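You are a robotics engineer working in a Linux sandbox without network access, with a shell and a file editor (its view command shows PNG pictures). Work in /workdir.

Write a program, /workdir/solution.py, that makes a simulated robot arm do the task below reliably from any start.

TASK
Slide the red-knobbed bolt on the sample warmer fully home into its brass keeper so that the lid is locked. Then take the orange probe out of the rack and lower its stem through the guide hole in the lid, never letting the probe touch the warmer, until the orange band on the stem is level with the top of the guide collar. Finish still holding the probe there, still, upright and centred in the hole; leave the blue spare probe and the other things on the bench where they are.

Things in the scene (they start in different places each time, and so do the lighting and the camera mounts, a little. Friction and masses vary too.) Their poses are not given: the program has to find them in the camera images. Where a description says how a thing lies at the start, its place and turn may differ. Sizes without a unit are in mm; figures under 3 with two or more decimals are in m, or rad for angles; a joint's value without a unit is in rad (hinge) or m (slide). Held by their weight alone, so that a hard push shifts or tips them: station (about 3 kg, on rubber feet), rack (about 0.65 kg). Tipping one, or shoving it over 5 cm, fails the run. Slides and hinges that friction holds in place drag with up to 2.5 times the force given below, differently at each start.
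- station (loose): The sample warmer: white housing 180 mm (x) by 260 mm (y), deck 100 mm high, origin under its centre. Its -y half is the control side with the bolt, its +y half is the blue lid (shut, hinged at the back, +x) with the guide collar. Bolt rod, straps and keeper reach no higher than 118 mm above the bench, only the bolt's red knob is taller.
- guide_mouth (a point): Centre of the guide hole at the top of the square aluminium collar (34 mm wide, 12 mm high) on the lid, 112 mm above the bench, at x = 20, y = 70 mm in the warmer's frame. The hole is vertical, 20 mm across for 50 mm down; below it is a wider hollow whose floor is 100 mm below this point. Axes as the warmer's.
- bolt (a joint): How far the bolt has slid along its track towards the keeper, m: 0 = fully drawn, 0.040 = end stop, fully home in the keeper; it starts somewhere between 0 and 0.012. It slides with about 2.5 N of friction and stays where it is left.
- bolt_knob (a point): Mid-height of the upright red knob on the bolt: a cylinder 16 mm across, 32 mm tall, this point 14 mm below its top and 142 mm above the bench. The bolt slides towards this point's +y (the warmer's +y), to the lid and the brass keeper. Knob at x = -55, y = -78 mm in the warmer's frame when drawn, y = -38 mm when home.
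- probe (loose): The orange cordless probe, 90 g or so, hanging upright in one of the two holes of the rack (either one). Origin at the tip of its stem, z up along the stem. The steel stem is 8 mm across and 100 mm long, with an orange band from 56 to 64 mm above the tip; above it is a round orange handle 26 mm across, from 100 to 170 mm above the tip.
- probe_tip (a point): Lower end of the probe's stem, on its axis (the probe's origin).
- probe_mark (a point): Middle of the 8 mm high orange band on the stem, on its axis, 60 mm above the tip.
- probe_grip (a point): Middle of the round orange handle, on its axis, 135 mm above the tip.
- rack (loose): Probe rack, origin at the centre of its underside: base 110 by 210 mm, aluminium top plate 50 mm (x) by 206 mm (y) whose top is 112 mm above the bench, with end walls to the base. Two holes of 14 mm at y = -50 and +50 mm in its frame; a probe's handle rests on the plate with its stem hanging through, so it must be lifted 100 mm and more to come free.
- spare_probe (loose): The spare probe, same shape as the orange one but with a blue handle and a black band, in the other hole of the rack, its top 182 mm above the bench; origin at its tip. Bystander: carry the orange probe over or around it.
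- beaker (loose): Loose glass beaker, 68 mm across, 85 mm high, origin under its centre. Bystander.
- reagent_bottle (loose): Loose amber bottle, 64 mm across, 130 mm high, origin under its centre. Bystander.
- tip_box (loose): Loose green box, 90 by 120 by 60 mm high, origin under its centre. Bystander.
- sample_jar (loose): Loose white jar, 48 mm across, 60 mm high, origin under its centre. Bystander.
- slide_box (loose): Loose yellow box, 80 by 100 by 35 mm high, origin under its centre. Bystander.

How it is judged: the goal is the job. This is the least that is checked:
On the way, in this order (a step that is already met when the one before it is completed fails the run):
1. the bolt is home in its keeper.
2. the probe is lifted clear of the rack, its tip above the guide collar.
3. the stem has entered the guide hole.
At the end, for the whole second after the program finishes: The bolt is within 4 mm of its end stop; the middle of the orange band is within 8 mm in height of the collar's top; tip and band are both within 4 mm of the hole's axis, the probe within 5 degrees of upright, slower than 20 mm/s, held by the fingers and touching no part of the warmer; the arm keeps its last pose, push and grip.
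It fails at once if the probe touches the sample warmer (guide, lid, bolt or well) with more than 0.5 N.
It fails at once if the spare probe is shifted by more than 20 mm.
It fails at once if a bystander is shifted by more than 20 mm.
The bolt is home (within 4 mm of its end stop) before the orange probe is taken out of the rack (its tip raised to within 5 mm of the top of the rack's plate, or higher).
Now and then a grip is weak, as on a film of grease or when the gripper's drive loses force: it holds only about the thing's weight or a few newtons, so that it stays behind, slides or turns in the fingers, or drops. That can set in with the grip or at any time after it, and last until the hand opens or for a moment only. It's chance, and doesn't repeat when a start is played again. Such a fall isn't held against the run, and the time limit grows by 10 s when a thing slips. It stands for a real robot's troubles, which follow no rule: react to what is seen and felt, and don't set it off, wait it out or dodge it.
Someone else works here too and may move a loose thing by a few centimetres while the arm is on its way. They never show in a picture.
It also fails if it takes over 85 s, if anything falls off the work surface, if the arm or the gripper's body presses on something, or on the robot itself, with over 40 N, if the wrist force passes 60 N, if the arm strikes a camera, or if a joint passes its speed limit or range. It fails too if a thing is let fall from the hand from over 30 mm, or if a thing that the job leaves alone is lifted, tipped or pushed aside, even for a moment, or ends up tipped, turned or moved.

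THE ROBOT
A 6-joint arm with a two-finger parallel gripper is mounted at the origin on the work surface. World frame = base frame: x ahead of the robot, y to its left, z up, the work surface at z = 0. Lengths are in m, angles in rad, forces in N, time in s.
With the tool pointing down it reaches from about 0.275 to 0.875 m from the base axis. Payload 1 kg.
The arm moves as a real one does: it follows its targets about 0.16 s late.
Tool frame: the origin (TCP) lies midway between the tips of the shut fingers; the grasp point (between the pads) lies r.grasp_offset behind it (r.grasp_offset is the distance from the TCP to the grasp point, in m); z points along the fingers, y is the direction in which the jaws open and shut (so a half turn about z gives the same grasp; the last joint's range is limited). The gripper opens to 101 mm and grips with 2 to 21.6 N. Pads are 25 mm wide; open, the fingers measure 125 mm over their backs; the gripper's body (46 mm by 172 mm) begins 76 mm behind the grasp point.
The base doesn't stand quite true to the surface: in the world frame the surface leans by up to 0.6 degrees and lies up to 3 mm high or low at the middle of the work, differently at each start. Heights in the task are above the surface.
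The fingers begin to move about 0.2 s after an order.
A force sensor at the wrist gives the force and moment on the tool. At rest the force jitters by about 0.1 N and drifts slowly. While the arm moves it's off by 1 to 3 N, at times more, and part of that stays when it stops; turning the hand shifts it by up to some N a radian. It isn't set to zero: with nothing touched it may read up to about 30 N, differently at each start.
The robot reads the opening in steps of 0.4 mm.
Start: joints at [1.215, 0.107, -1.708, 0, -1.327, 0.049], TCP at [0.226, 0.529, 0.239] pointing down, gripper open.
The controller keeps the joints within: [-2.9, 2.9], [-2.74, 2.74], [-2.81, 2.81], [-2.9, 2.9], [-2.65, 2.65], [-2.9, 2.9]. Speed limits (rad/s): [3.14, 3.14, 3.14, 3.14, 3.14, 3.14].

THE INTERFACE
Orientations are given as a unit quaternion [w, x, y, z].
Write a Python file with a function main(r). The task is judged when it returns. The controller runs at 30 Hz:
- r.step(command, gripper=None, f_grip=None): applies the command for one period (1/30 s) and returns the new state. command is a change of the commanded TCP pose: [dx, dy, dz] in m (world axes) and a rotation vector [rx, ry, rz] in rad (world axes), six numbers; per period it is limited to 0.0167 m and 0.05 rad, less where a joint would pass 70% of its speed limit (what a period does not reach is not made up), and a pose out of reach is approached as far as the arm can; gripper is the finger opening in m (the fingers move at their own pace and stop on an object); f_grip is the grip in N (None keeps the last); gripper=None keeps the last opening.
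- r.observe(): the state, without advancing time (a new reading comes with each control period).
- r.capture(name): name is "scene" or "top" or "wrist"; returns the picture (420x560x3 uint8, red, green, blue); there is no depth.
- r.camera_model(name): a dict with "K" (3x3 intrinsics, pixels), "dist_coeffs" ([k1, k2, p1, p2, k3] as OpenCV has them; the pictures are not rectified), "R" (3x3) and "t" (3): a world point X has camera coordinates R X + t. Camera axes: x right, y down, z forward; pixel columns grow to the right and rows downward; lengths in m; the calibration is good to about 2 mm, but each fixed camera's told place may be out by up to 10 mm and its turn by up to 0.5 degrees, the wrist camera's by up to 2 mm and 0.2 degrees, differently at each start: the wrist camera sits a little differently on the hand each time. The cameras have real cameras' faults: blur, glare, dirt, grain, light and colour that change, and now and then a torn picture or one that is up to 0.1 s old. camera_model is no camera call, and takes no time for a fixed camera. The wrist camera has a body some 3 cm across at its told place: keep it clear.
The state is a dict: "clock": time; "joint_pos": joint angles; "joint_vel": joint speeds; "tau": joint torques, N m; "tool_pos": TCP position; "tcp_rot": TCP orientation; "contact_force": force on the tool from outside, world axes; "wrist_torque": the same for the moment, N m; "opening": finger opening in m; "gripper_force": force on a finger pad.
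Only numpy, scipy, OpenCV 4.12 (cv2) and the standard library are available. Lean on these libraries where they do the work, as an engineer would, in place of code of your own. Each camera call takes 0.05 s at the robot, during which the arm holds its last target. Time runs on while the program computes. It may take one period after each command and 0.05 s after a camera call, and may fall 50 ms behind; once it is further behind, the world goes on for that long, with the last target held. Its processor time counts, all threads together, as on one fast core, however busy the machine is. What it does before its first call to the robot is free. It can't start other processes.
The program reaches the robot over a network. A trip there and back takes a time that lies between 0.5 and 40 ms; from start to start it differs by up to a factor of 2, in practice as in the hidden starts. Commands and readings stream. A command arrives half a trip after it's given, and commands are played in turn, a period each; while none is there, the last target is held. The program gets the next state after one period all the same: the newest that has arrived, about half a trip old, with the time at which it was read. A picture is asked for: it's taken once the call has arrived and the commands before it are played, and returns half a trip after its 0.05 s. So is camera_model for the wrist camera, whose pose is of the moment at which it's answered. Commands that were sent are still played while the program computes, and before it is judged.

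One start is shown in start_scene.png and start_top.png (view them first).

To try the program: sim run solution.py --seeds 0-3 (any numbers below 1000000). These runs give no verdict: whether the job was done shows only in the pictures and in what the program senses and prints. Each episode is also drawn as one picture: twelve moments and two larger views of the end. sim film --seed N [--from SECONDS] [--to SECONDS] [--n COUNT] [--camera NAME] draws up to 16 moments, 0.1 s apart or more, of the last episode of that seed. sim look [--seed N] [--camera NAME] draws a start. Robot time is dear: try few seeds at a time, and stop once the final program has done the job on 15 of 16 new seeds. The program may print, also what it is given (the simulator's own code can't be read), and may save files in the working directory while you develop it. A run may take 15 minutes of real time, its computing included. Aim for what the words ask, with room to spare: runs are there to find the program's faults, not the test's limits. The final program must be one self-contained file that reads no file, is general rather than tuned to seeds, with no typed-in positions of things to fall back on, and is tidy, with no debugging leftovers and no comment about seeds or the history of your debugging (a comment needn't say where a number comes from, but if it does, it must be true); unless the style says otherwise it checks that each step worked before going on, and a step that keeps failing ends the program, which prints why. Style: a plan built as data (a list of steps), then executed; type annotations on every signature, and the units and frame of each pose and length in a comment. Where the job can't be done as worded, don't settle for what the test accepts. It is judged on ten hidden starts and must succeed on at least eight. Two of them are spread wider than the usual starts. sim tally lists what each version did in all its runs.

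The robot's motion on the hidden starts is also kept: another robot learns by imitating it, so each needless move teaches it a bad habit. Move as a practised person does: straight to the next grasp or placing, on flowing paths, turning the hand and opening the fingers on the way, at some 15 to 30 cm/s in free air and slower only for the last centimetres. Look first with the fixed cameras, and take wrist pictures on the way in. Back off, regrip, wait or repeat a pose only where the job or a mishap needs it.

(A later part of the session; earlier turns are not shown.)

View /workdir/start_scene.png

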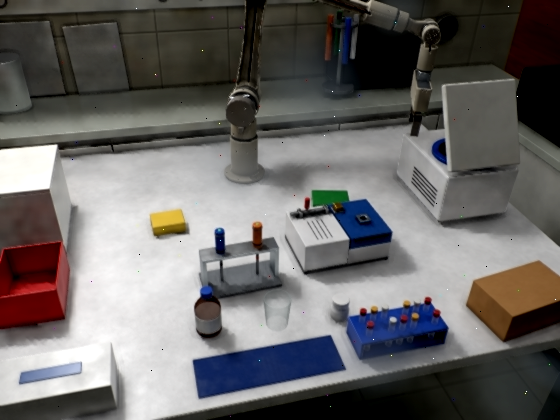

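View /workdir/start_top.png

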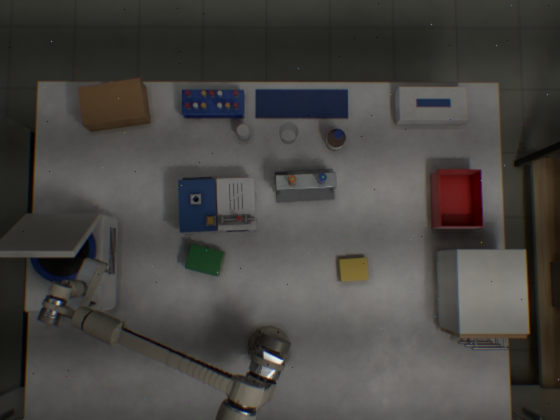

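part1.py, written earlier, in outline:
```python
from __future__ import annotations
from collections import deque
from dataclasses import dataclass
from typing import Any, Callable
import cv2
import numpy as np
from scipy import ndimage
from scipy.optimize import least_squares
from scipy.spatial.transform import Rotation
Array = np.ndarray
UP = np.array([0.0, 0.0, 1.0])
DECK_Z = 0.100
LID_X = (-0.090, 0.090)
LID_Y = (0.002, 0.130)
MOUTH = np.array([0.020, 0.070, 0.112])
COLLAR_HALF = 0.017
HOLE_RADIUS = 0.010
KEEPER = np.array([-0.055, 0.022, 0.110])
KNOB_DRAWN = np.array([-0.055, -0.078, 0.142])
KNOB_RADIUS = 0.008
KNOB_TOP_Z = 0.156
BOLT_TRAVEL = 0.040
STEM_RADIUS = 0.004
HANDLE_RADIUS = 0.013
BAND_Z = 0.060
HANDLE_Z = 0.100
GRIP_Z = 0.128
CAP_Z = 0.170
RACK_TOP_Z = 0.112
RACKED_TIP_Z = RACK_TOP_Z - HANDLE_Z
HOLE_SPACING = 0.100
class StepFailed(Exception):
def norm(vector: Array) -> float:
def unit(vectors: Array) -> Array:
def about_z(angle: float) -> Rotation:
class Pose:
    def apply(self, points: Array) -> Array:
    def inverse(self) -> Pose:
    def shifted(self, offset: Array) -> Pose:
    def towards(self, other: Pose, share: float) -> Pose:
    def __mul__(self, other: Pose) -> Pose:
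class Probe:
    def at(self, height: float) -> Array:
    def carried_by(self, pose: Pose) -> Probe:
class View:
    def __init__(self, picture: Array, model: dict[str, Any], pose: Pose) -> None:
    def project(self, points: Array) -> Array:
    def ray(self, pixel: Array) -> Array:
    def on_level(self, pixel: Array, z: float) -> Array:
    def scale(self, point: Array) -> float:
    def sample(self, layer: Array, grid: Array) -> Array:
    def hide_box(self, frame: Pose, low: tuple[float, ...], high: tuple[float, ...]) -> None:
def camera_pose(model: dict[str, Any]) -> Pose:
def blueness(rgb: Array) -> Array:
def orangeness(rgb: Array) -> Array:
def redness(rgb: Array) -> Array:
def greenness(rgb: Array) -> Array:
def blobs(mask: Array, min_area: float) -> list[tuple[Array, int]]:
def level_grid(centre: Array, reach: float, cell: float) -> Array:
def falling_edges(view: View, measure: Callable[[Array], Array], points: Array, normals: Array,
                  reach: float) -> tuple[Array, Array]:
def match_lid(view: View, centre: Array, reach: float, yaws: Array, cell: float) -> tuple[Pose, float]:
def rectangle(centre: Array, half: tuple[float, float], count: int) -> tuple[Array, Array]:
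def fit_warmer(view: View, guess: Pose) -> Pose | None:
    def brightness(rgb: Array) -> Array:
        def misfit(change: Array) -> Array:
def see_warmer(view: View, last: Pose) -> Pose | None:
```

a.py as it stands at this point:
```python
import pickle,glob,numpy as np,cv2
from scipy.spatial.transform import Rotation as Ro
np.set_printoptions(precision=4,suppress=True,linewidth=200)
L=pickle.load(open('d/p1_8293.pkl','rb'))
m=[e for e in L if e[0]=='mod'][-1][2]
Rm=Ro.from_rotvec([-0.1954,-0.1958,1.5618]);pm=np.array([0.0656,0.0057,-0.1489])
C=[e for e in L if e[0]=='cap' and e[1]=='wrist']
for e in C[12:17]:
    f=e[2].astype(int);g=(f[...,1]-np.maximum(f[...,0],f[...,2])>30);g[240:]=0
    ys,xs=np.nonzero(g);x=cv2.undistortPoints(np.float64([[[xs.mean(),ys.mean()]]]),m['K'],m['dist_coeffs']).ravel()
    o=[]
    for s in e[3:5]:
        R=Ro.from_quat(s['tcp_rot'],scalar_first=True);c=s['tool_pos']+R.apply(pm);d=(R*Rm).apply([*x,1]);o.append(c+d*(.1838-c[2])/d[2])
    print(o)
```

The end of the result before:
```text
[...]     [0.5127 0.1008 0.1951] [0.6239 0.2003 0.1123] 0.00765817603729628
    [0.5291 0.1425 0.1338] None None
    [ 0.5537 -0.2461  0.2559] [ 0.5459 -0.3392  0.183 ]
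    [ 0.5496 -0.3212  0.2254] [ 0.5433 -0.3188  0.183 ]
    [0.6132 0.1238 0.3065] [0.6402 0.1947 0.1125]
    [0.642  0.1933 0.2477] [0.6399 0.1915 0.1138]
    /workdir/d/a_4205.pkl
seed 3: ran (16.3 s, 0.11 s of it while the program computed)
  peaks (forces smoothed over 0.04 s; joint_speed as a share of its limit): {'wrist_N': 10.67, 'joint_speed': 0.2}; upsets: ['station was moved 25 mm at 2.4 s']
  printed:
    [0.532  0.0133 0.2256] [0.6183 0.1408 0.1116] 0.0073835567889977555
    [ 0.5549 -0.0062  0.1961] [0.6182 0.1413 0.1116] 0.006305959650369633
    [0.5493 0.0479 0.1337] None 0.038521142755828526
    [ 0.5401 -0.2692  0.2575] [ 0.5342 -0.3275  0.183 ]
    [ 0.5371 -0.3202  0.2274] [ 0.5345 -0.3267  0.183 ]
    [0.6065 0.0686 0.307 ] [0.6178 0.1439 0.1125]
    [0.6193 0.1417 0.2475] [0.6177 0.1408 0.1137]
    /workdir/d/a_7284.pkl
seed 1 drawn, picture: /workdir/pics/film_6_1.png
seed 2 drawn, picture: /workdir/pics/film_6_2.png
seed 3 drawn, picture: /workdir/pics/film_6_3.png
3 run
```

```bash
cd /workdir; cat > sheet.py <<'E'
import pickle,sys,numpy as np,cv2
I=[]
for f in sys.argv[1:]:
    for e in pickle.load(open(f,'rb')):
        if e[0]=='cap' and e[1]=='wrist':
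            i=e[2][...,::-1].copy();cv2.putText(i,f"{f[2:-4]} {e[4]['clock']:.1f}",(5,410),0,.7,(0,255,255),2);I.append(i)
while len(I)%4:I.append(I[0]*0)
cv2.imwrite('t.png',cv2.resize(np.vstack([np.hstack(I[i:i+4]) for i in range(0,len(I),4)]),None,fx=.8,fy=.8,interpolation=cv2.INTER_AREA))
E
python3 sheet.py d/a_8117.pkl d/a_4205.pkl d/a_7284.pkl
cat > tr.py <<'E'
import pickle,sys,numpy as np
np.set_printoptions(precision=4,suppress=True,linewidth=200)
P=np.array([0.226,0.529,0.239]);k=0
for e in pickle.load(open(sys.argv[1],'rb')):
    if e[0]=='step':
        P=P+e[1][:3];s=e[4];k+=1
        if float(sys.argv[2])<s['clock']<float(sys.argv[3]) and k%int(sys.argv[4])==0:print(round(s['clock'],2),P,s['tool_pos'],s['contact_force'].round(1),s['wrist_torque'].round(2),round(s['opening'],4),round(s['gripper_force'],1))
E
python3 tr.py d/a_7284.pkl 3.4 6.8 2;python3 tr.py d/a_7284.pkl 8.4 12 3
```

View /workdir/t.png

```text
3.44 [0.5511 0.0014 0.1629] [ 0.5528 -0.0004  0.1773] [ 8.3 -0.8  0.8] [-0.01 -0.12  0.  ] 0.06 0.0
3.51 [0.5511 0.0017 0.1563] [0.5524 0.0007 0.1724] [ 8.4 -0.5  1. ] [-0.01 -0.09  0.01] 0.06 0.0
3.58 [0.551  0.0024 0.1496] [0.5522 0.0007 0.1664] [ 8.1 -0.8  0.7] [-0.03 -0.11 -0.  ] 0.06 0.0
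3.64 [0.551  0.0036 0.1431] [0.5519 0.0012 0.1599] [ 9.  -1.4  0.6] [-0.02 -0.1   0.  ] 0.06 0.0
3.71 [0.5508 0.0061 0.1369] [0.5517 0.0017 0.1532] [ 9.  -0.8  0.3] [-0.03 -0.11  0.01] 0.06 0.0
3.77 [0.5506 0.0095 0.1339] [0.5516 0.0026 0.1465] [ 9.2 -1.2  0.6] [-0.04 -0.11  0.  ] 0.06 0.0
3.84 [0.5504 0.0129 0.1336] [0.5511 0.0045 0.1402] [ 9.  -1.2 -0. ] [-0.04 -0.1  -0.  ] 0.06 0.0
3.91 [0.5502 0.0162 0.1336] [0.5503 0.0073 0.1355] [ 8.9 -0.5 -0.2] [-0.03 -0.11  0.01] 0.06 0.0
3.98 [0.5501 0.0196 0.1336] [0.5502 0.0105 0.1336] [ 8.6 -1.5  0.3] [-0.02 -0.09  0.  ] 0.06 0.0
4.04 [0.5499 0.0229 0.1336] [0.5509 0.0138 0.1337] [ 9.2 -1.4  0.3] [-0.03 -0.11  0.  ] 0.06 0.0
4.11 [0.5497 0.0262 0.1336] [0.551  0.0156 0.1338] [ 8.8 -3.7  1.3] [-0.58 -0.16  0.02] 0.06 1.4
4.17 [0.5495 0.0296 0.1336] [0.551  0.0171 0.1337] [ 9.3 -5.   0.5] [-0.71 -0.13  0.01] 0.06 1.6
4.24 [0.5493 0.0329 0.1336] [0.5508 0.0216 0.1339] [ 9.2 -4.1  0.5] [-0.63 -0.09 -0.01] 0.06 1.7
4.31 [0.5491 0.0362 0.1336] [0.5505 0.0253 0.1338] [ 8.8 -4.7  1.4] [-0.66 -0.08 -0.  ] 0.06 1.6
4.38 [0.5489 0.0395 0.1336] [0.5504 0.0288 0.1339] [ 8.6 -4.8  1.7] [-0.69 -0.05 -0.01] 0.06 1.7
4.44 [0.5487 0.0429 0.1336] [0.5501 0.0327 0.1339] [ 8.1 -4.3  2.1] [-0.68 -0.04 -0.01] 0.06 1.7
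4.51 [0.5486 0.0457 0.1336] [0.5499 0.0363 0.1339] [ 8.4 -4.2  1.9] [-0.68 -0.03 -0.01] 0.06 1.6
4.58 [0.5485 0.0462 0.1336] [0.5497 0.0399 0.1339] [ 8.3 -4.   2.4] [-0.7  -0.03 -0.  ] 0.06 1.6
4.64 [0.5485 0.047  0.1336] [0.5495 0.043  0.134 ] [ 7.9 -3.4  2.4] [-0.65 -0.03 -0.01] 0.06 1.6
4.71 [0.5484 0.0478 0.1336] [0.5494 0.0449 0.134 ] [ 8.5 -3.7  2.2] [-0.64 -0.03 -0.02] 0.06 1.5
4.78 [0.5484 0.0486 0.1336] [0.5493 0.0459 0.134 ] [ 8.1 -4.   2.2] [-0.64 -0.03 -0.02] 0.06 1.5
4.84 [0.5484 0.0494 0.1336] [0.5493 0.0468 0.1339] [ 8.2 -3.6  2.4] [-0.65 -0.04  0.  ] 0.06 1.5
4.91 [0.5483 0.0502 0.1336] [0.5493 0.0476 0.134 ] [ 8.  -3.6  2.8] [-0.66 -0.02 -0.01] 0.06 1.5
4.97 [0.5483 0.051  0.1336] [0.5492 0.0477 0.1339] [ 8.2 -5.   3. ] [-0.85 -0.03 -0.02] 0.06 2.0
5.04 [0.5482 0.0518 0.1336] [0.5492 0.0477 0.1339] [ 8.4 -6.1  3.1] [-1.07 -0.04 -0.01] 0.06 2.6
5.11 [0.5482 0.0526 0.1336] [0.5492 0.0478 0.1338] [ 8.4 -7.4  3.4] [-1.23 -0.05 -0.02] 0.06 3.0
5.17 [0.5481 0.0534 0.1336] [0.5492 0.0478 0.1338] [ 8.5 -8.1  3.2] [-1.38 -0.08 -0.02] 0.06 3.4
5.24 [0.5481 0.0542 0.1336] [0.5492 0.0478 0.1337] [ 8.8 -8.7  3.3] [-1.52 -0.08 -0.01] 0.06 3.8
5.31 [0.548  0.0549 0.1336] [0.5492 0.0478 0.1337] [ 8.9 -9.4  3. ] [-1.66 -0.11  0.  ] 0.06 4.2
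5.38 [0.548  0.0552 0.1336] [0.5492 0.0478 0.1337] [  8.9 -10.2   2.9] [-1.8  -0.14 -0.  ] 0.06 4.6
5.44 [0.548  0.0552 0.1336] [0.5492 0.0479 0.1337] [  9.  -10.8   3.2] [-1.91 -0.15  0.  ] 0.06 4.9
5.51 [0.548  0.0552 0.1336] [0.5492 0.0479 0.1337] [  9.  -11.2   2.9] [-1.98 -0.15  0.01] 0.06 5.1
5.58 [0.548  0.0552 0.1336] [0.5492 0.0479 0.1336] [  9.  -11.2   3. ] [-1.99 -0.15 -0.  ] 0.06 5.1
5.64 [0.548  0.0552 0.1336] [0.5492 0.0479 0.1337] [  9.2 -11.3   2.9] [-2.   -0.16  0.  ] 0.06 5.1
5.79 [0.5481 0.0543 0.1364] [0.5492 0.0479 0.1336] [  9.  -11.1   3.1] [-2.   -0.16 -0.01] 0.06 5.1
5.86 [0.5482 0.0524 0.1423] [0.5492 0.0479 0.1336] [  9.4 -11.2   2.7] [-1.98 -0.2   0.  ] 0.06 5.1
5.92 [0.5483 0.0496 0.151 ] [0.5491 0.0479 0.1337] [ 10.6 -10.6  -0.5] [-1.83 -0.51  0.06] 0.06 5.0
5.99 [0.5485 0.0465 0.1605] [0.5485 0.0486 0.1341] [13.2 -7.8 -6.1] [-1.14 -0.89  0.12] 0.06 3.6
6.06 [0.5486 0.0449 0.1702] [0.5444 0.0492 0.1379] [ 9.3 -6.  -4.4] [-0.72 -0.37  0.04] 0.06 2.2
6.12 [0.5485 0.0428 0.1806] [0.5434 0.0491 0.1469] [ 8.2 -3.6 -2.2] [-0.26 -0.03 -0.01] 0.06 0.7
6.19 [0.5484 0.0381 0.1915] [0.5464 0.0491 0.1593] [ 9.  -1.2  0.2] [ 0.01 -0.12  0.01] 0.06 0.0
6.26 [0.5482 0.0313 0.2016] [0.5486 0.0468 0.1728] [8.5 1.1 0.8] [ 0.01 -0.12  0.01] 0.06 0.0
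6.33 [0.5479 0.022  0.2114] [0.5493 0.0424 0.1844] [ 8.2 -0.5  0.3] [-0.   -0.12  0.  ] 0.06 0.0
6.39 [0.5476 0.0103 0.2207] [0.5488 0.0363 0.1946] [ 8.9  0.2 -0.7] [ 0.02 -0.09  0.01] 0.06 0.0
6.46 [ 0.5471 -0.0038  0.2294] [0.5486 0.0276 0.2046] [ 9.2 -1.1  0.1] [ 0.02 -0.1   0.  ] 0.06 0.0
6.53 [ 0.5467 -0.0198  0.2372] [0.5486 0.0166 0.2145] [ 7.5 -0.7 -0.4] [ 0.01 -0.1   0.  ] 0.06 0.0
6.59 [ 0.5462 -0.0371  0.2441] [0.5484 0.0038 0.2236] [ 9.  -0.2  1.6] [ 0.01 -0.11  0.  ] 0.06 0.0
6.66 [ 0.5456 -0.0549  0.2499] [ 0.5479 -0.011   0.2319] [ 8.8  1.1 -0.4] [-0.01 -0.1  -0.  ] 0.06 0.0
6.72 [ 0.5451 -0.0729  0.2546] [ 0.5476 -0.0272  0.2393] [ 9.5  0.  -0.1] [-0.01 -0.1   0.01] 0.06 0.0
6.79 [ 0.5446 -0.0911  0.2585] [ 0.5471 -0.0444  0.2458] [ 9.5 -0.6 -0.8] [-0.01 -0.1   0.01] 0.06 0.0
8.49 [ 0.5345 -0.3267  0.154 ] [ 0.5352 -0.3268  0.1742] [ 9.  -1.4  0.1] [-0.02 -0.09  0.  ] 0.06 0.0
8.59 [ 0.5345 -0.3267  0.142 ] [ 0.5353 -0.327   0.1625] [ 9.1 -1.   0.6] [-0.02 -0.11  0.01] 0.06 0.0
8.69 [ 0.5345 -0.3267  0.132 ] [ 0.5351 -0.327   0.1503] [ 8.9 -0.6  0.4] [-0.02 -0.1   0.  ] 0.06 0.0
8.79 [ 0.5345 -0.3267  0.1287] [ 0.5348 -0.3269  0.1387] [ 8.6 -1.  -0.1] [-0.03 -0.11 -0.  ] 0.06 0.0
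8.89 [ 0.5345 -0.3267  0.1285] [ 0.5341 -0.3266  0.1306] [ 8.9 -1.1 -0.7] [-0.02 -0.1   0.01] 0.06 0.0
8.99 [ 0.5345 -0.3267  0.1285] [ 0.5347 -0.327   0.1287] [ 9.1 -1.1 -0. ] [-0.02 -0.11  0.01] 0.06 0.0
9.09 [ 0.5345 -0.3267  0.1285] [ 0.5354 -0.3275  0.1292] [ 8.7 -1.   0.3] [-0.03 -0.1   0.01] 0.0576 0.0
9.19 [ 0.5345 -0.3267  0.1285] [ 0.5352 -0.3274  0.1287] [ 8.7 -1.1  0.1] [-0.02 -0.1   0.01] 0.0456 0.0
9.29 [ 0.5345 -0.3267  0.1285] [ 0.5352 -0.3274  0.1286] [ 8.5 -1.1  0.2] [-0.02 -0.11  0.01] 0.0316 0.0
9.39 [ 0.5345 -0.3267  0.1285] [ 0.5353 -0.3274  0.1286] [ 8.6 -1.1  0.2] [-0.01 -0.1   0.01] 0.0256 21.6
9.49 [ 0.5345 -0.3267  0.1285] [ 0.5353 -0.3275  0.1287] [ 8.6 -1.1  0.4] [-0.01 -0.1  -0.  ] 0.0256 21.6
9.59 [ 0.5345 -0.3267  0.1285] [ 0.5353 -0.3274  0.1286] [ 8.5 -1.2  1. ] [-0.01 -0.1   0.  ] 0.0256 21.6
9.77 [ 0.5345 -0.3267  0.1315] [ 0.5353 -0.3275  0.1286] [ 8.7 -1.   1.4] [-0.02 -0.1   0.01] 0.0256 21.6
9.87 [ 0.5345 -0.3267  0.1419] [ 0.5351 -0.3273  0.1286] [ 9.3 -1.3  0.3] [-0.07 -0.2   0.  ] 0.0256 21.6
9.97 [ 0.5345 -0.3267  0.1569] [ 0.5322 -0.3255  0.13  ] [ 9.4 -2.  -3.2] [-0.14 -0.28 -0.  ] 0.0256 21.6
10.07 [ 0.5345 -0.3267  0.1719] [ 0.5321 -0.3256  0.1425] [ 8.7  0.1 -1.7] [ 0.   -0.07 -0.  ] 0.0256 21.6
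10.17 [ 0.5345 -0.3267  0.1869] [ 0.5349 -0.327   0.1604] [ 9.  -0.7 -1. ] [-0.04 -0.16  0.01] 0.0256 21.6
10.27 [ 0.5345 -0.3267  0.2019] [ 0.5349 -0.3271  0.1758] [ 9.3 -1.8 -0.5] [-0.03 -0.11 -0.  ] 0.0256 21.6
10.37 [ 0.5345 -0.3267  0.2169] [ 0.5348 -0.3269  0.1903] [ 7.6 -0.3 -1.6] [-0.01 -0.09  0.  ] 0.0256 21.6
10.55 [ 0.5345 -0.3267  0.2319] [ 0.5353 -0.3273  0.2178] [ 8.4 -0.5 -0. ] [-0.   -0.09  0.  ] 0.0256 21.6
10.65 [ 0.5345 -0.3267  0.2469] [ 0.5358 -0.3276  0.227 ] [ 8.4 -1.3 -1.5] [-0.05 -0.15 -0.01] 0.0256 21.6
10.75 [ 0.5345 -0.3264  0.2586] [ 0.5335 -0.3262  0.234 ] [ 8.7 -0.2 -2.9] [-0.   -0.08  0.  ] 0.0256 21.6
10.85 [ 0.5353 -0.3223  0.2726] [ 0.5348 -0.3271  0.2485] [ 9.7 -0.4 -1.5] [-0.03 -0.12  0.01] 0.0256 21.6
10.95 [ 0.5369 -0.313   0.2858] [ 0.535  -0.3263  0.2626] [ 8.8 -1.3 -1.1] [-0.08 -0.09 -0.  ] 0.0256 21.6
11.05 [ 0.5398 -0.2973  0.2985] [ 0.5359 -0.3201  0.2752] [ 8.4 -1.3 -0.7] [-0.05 -0.1   0.01] 0.0256 21.6
11.15 [ 0.5436 -0.2764  0.3091] [ 0.5381 -0.3087  0.2886] [ 8.8 -2.  -1.5] [-0.07 -0.09 -0.  ] 0.0256 21.6
11.25 [ 0.5481 -0.2513  0.3177] [ 0.5417 -0.2915  0.301 ] [ 8.1 -0.7 -0.7] [-0.07 -0.1   0.01] 0.0256 21.6
11.35 [ 0.553  -0.2245  0.324 ] [ 0.5462 -0.2693  0.3117] [ 8.7 -0.9 -0.3] [-0.04 -0.09  0.  ] 0.0256 21.6
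11.45 [ 0.5579 -0.1972  0.3283] [ 0.5513 -0.2442  0.321 ] [ 7.4 -1.2 -0.4] [-0.03 -0.09  0.01] 0.0256 21.6
11.55 [ 0.5629 -0.1698  0.331 ] [ 0.5562 -0.2175  0.3269] [ 8.5 -0.9 -0.3] [-0.03 -0.11  0.01] 0.0256 21.6
11.65 [ 0.5679 -0.1423  0.3325] [ 0.561  -0.1902  0.3307] [ 9.8 -2.2 -1.4] [-0.02 -0.11  0.01] 0.0256 21.6
11.75 [ 0.5729 -0.1148  0.3328] [ 0.5659 -0.1628  0.3334] [ 9.4 -0.9 -1.7] [-0.02 -0.1  -0.  ] 0.0256 21.6
11.85 [ 0.5779 -0.0872  0.3321] [ 0.5708 -0.1352  0.3346] [ 9.3 -0.6 -2. ] [-0.01 -0.1   0.  ] 0.0256 21.6
11.95 [ 0.5828 -0.0597  0.3303] [ 0.5757 -0.1076  0.3347] [ 9.8  0.1 -1.4] [-0.02 -0.1   0.01] 0.0256 21.6
```

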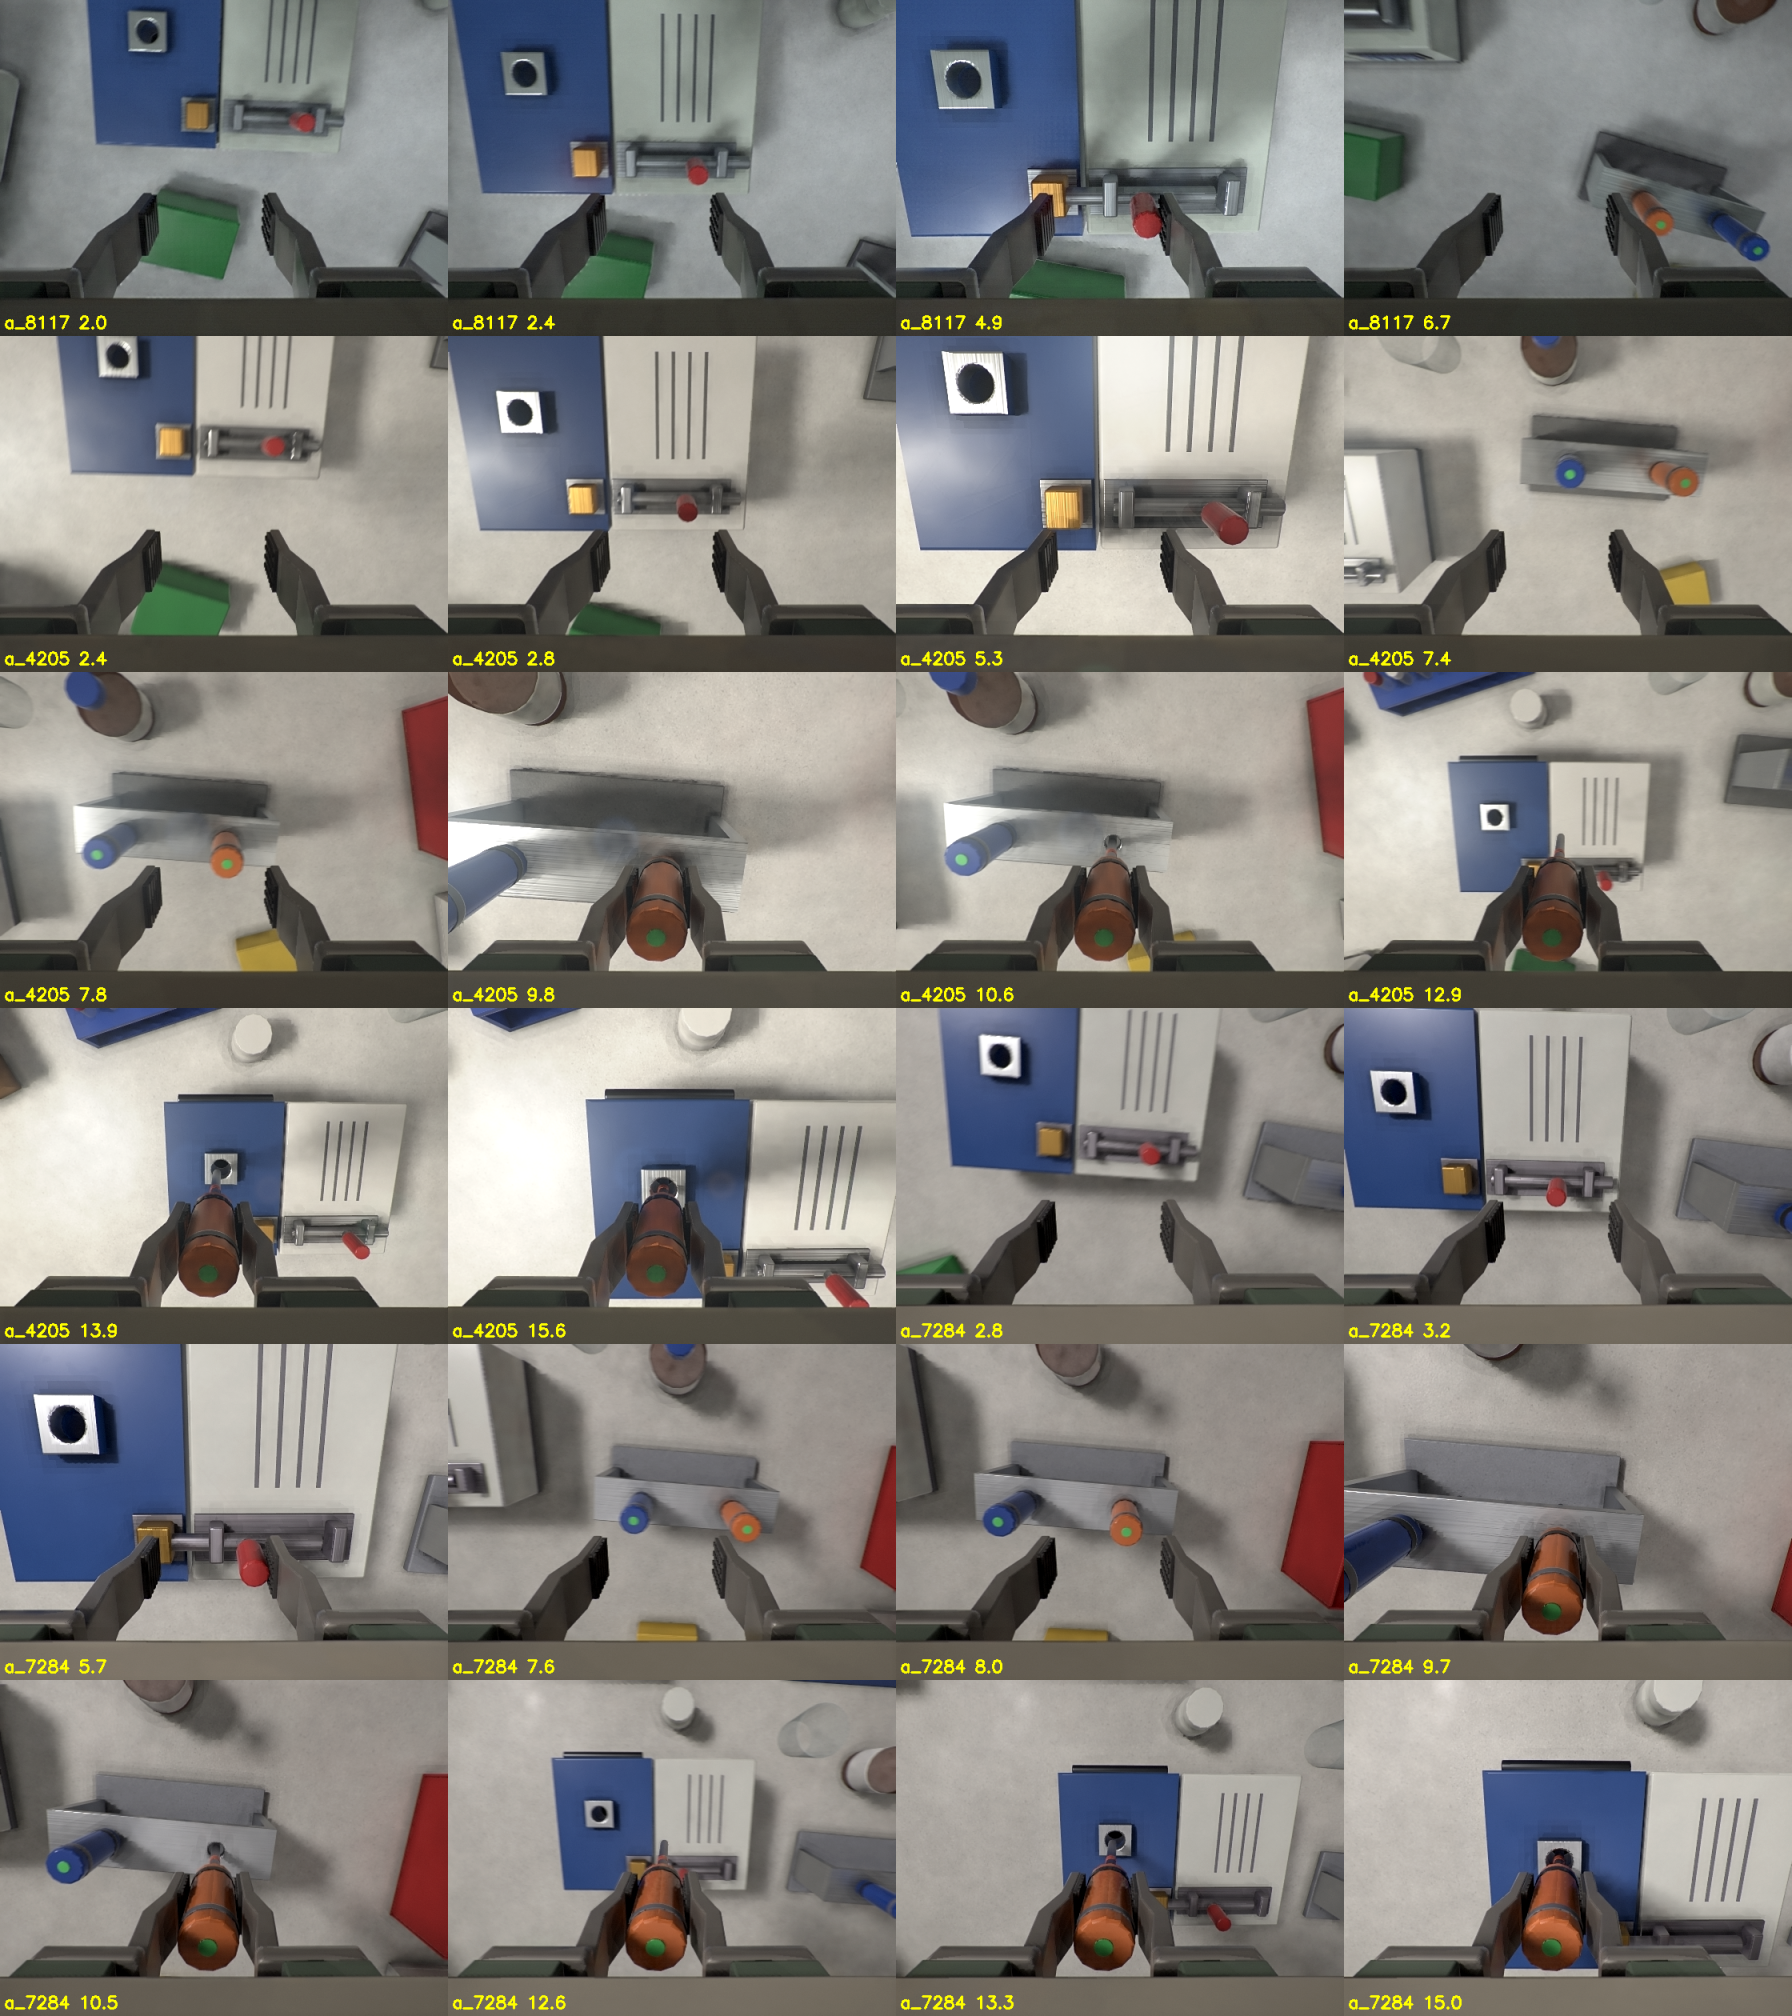

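```bash
cd /workdir; cat > a.py <<'E'
import pickle,sys,numpy as np,cv2
from part1 import *
R=[]
for f in ['d/a_4205.pkl','d/a_7284.pkl']:
    C=[e[2] for e in pickle.load(open(f,'rb')) if e[0]=='cap'][-4:]
    R.append(np.hstack([cv2.resize(c[175:275,235:305,::-1],None,fx=6,fy=6,interpolation=cv2.INTER_CUBIC) for c in C]))
    R.append(np.hstack([cv2.resize(c[285:375,225:295,::-1],None,fx=6,fy=6,interpolation=cv2.INTER_CUBIC) for c in C])[::1])
    print(C[2][198:240:2,269 if '42' in f else 272].tolist(),C[2][331,260],C[2][350,260])
cv2.imwrite('t.png',np.vstack([R[0],R[2],np.hstack([R[1][:,840:],R[3][:,840:]])]))
E
python3 a.py; python3 tr.py d/a_7284.pkl 12.8 16 3
```

View /workdir/t.png

View /workdir/pics/film_6_3.png

```text
[[52, 55, 61], [47, 51, 55], [104, 106, 108], [100, 102, 104], [100, 102, 102], [101, 102, 105], [94, 98, 101], [89, 92, 99], [79, 84, 93], [71, 77, 87], [69, 70, 83], [89, 74, 82], [89, 58, 60], [70, 47, 54], [62, 60, 74], [55, 54, 68], [75, 63, 69], [70, 60, 63], [35, 33, 40], [32, 29, 31], [81, 61, 58]] [43 74 45] [91 55 38]
[[23, 23, 30], [56, 56, 64], [64, 63, 70], [62, 61, 69], [66, 66, 75], [64, 66, 75], [62, 62, 74], [58, 59, 71], [55, 58, 71], [47, 48, 66], [53, 47, 62], [86, 61, 71], [89, 52, 59], [64, 40, 53], [43, 36, 56], [43, 35, 52], [91, 62, 67], [100, 69, 69], [37, 27, 32], [38, 30, 33], [67, 38, 29]] [ 44 101  50] [54 23  9]
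12.83 [0.6176 0.1361 0.2666] [0.6151 0.1067 0.2909] [ 9.1 -1.8 -0.2] [-0.03 -0.18  0.  ] 0.0256 21.6
12.93 [0.6186 0.142  0.2545] [0.6166 0.1255 0.2765] [ 9.4  1.  -1.3] [ 0.05 -0.06  0.  ] 0.0256 21.6
13.03 [0.6187 0.143  0.248 ] [0.6181 0.1359 0.2624] [ 9.3 -0.6 -0.7] [ 0.03 -0.11  0.01] 0.0256 21.6
13.13 [0.6187 0.143  0.2471] [0.6186 0.1406 0.2524] [ 8.9 -0.6 -0.9] [ 0.02 -0.12 -0.  ] 0.0256 21.6
13.23 [0.6187 0.143  0.2471] [0.6187 0.1412 0.2477] [ 8.5 -1.4 -1.5] [-0.03 -0.1   0.  ] 0.0256 21.6
13.41 [0.6186 0.1403 0.2481] [0.6199 0.1419 0.248 ] [ 9.  -1.2 -0.9] [-0.02 -0.11 -0.  ] 0.0256 21.6
13.51 [0.6186 0.1399 0.245 ] [0.6193 0.1415 0.2472] [ 8.9 -0.6 -1.3] [-0.   -0.09  0.01] 0.0256 21.6
13.61 [0.6186 0.1399 0.239 ] [0.6194 0.1401 0.2468] [ 8.7 -1.3 -1.2] [-0.05 -0.1   0.01] 0.0256 21.6
13.71 [0.6186 0.1399 0.233 ] [0.6196 0.1399 0.2437] [ 8.5 -1.  -0.7] [-0.03 -0.1  -0.  ] 0.0256 21.6
13.81 [0.6186 0.1399 0.227 ] [0.6191 0.1396 0.2373] [ 8.2 -1.7 -0.5] [-0.01 -0.11  0.  ] 0.0256 21.6
13.91 [0.6186 0.1399 0.221 ] [0.6187 0.1395 0.2308] [ 9.  -1.1 -1.2] [-0.02 -0.09  0.02] 0.0256 21.6
14.01 [0.6186 0.1399 0.215 ] [0.619  0.1395 0.2249] [ 8.3 -1.  -0.6] [-0.02 -0.11 -0.01] 0.0256 21.6
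14.11 [0.6186 0.1399 0.209 ] [0.6191 0.1395 0.219 ] [ 8.1 -0.6 -0.9] [-0.02 -0.11  0.  ] 0.0256 21.6
14.21 [0.6186 0.1399 0.203 ] [0.619  0.1395 0.2129] [ 8.4 -1.2 -0.9] [-0.03 -0.11  0.01] 0.0256 21.6
14.31 [0.6186 0.1399 0.197 ] [0.6191 0.1395 0.207 ] [ 9.2 -0.7 -1.1] [-0.02 -0.1   0.01] 0.0256 21.6
14.41 [0.6186 0.1399 0.191 ] [0.6191 0.1395 0.201 ] [ 9.  -1.1 -0.9] [-0.02 -0.12  0.01] 0.0256 21.6
14.51 [0.6186 0.1399 0.185 ] [0.6191 0.1395 0.195 ] [ 8.5 -0.4 -1. ] [-0.02 -0.1   0.01] 0.0256 21.6
14.61 [0.6186 0.1399 0.179 ] [0.6191 0.1395 0.189 ] [ 8.7 -1.4 -0.9] [-0.02 -0.11  0.  ] 0.0256 21.6
14.71 [0.6186 0.1399 0.173 ] [0.6191 0.1394 0.183 ] [ 8.4 -0.8 -0.9] [-0.01 -0.11  0.01] 0.0256 21.6
14.81 [0.6186 0.1399 0.1703] [0.6191 0.1395 0.177 ] [ 9.  -1.3 -0.7] [-0.04 -0.11  0.  ] 0.0256 21.6
14.91 [0.6186 0.1399 0.1703] [0.6186 0.1394 0.1718] [ 8.5 -1.2 -1.4] [-0.03 -0.11  0.  ] 0.0256 21.6
```

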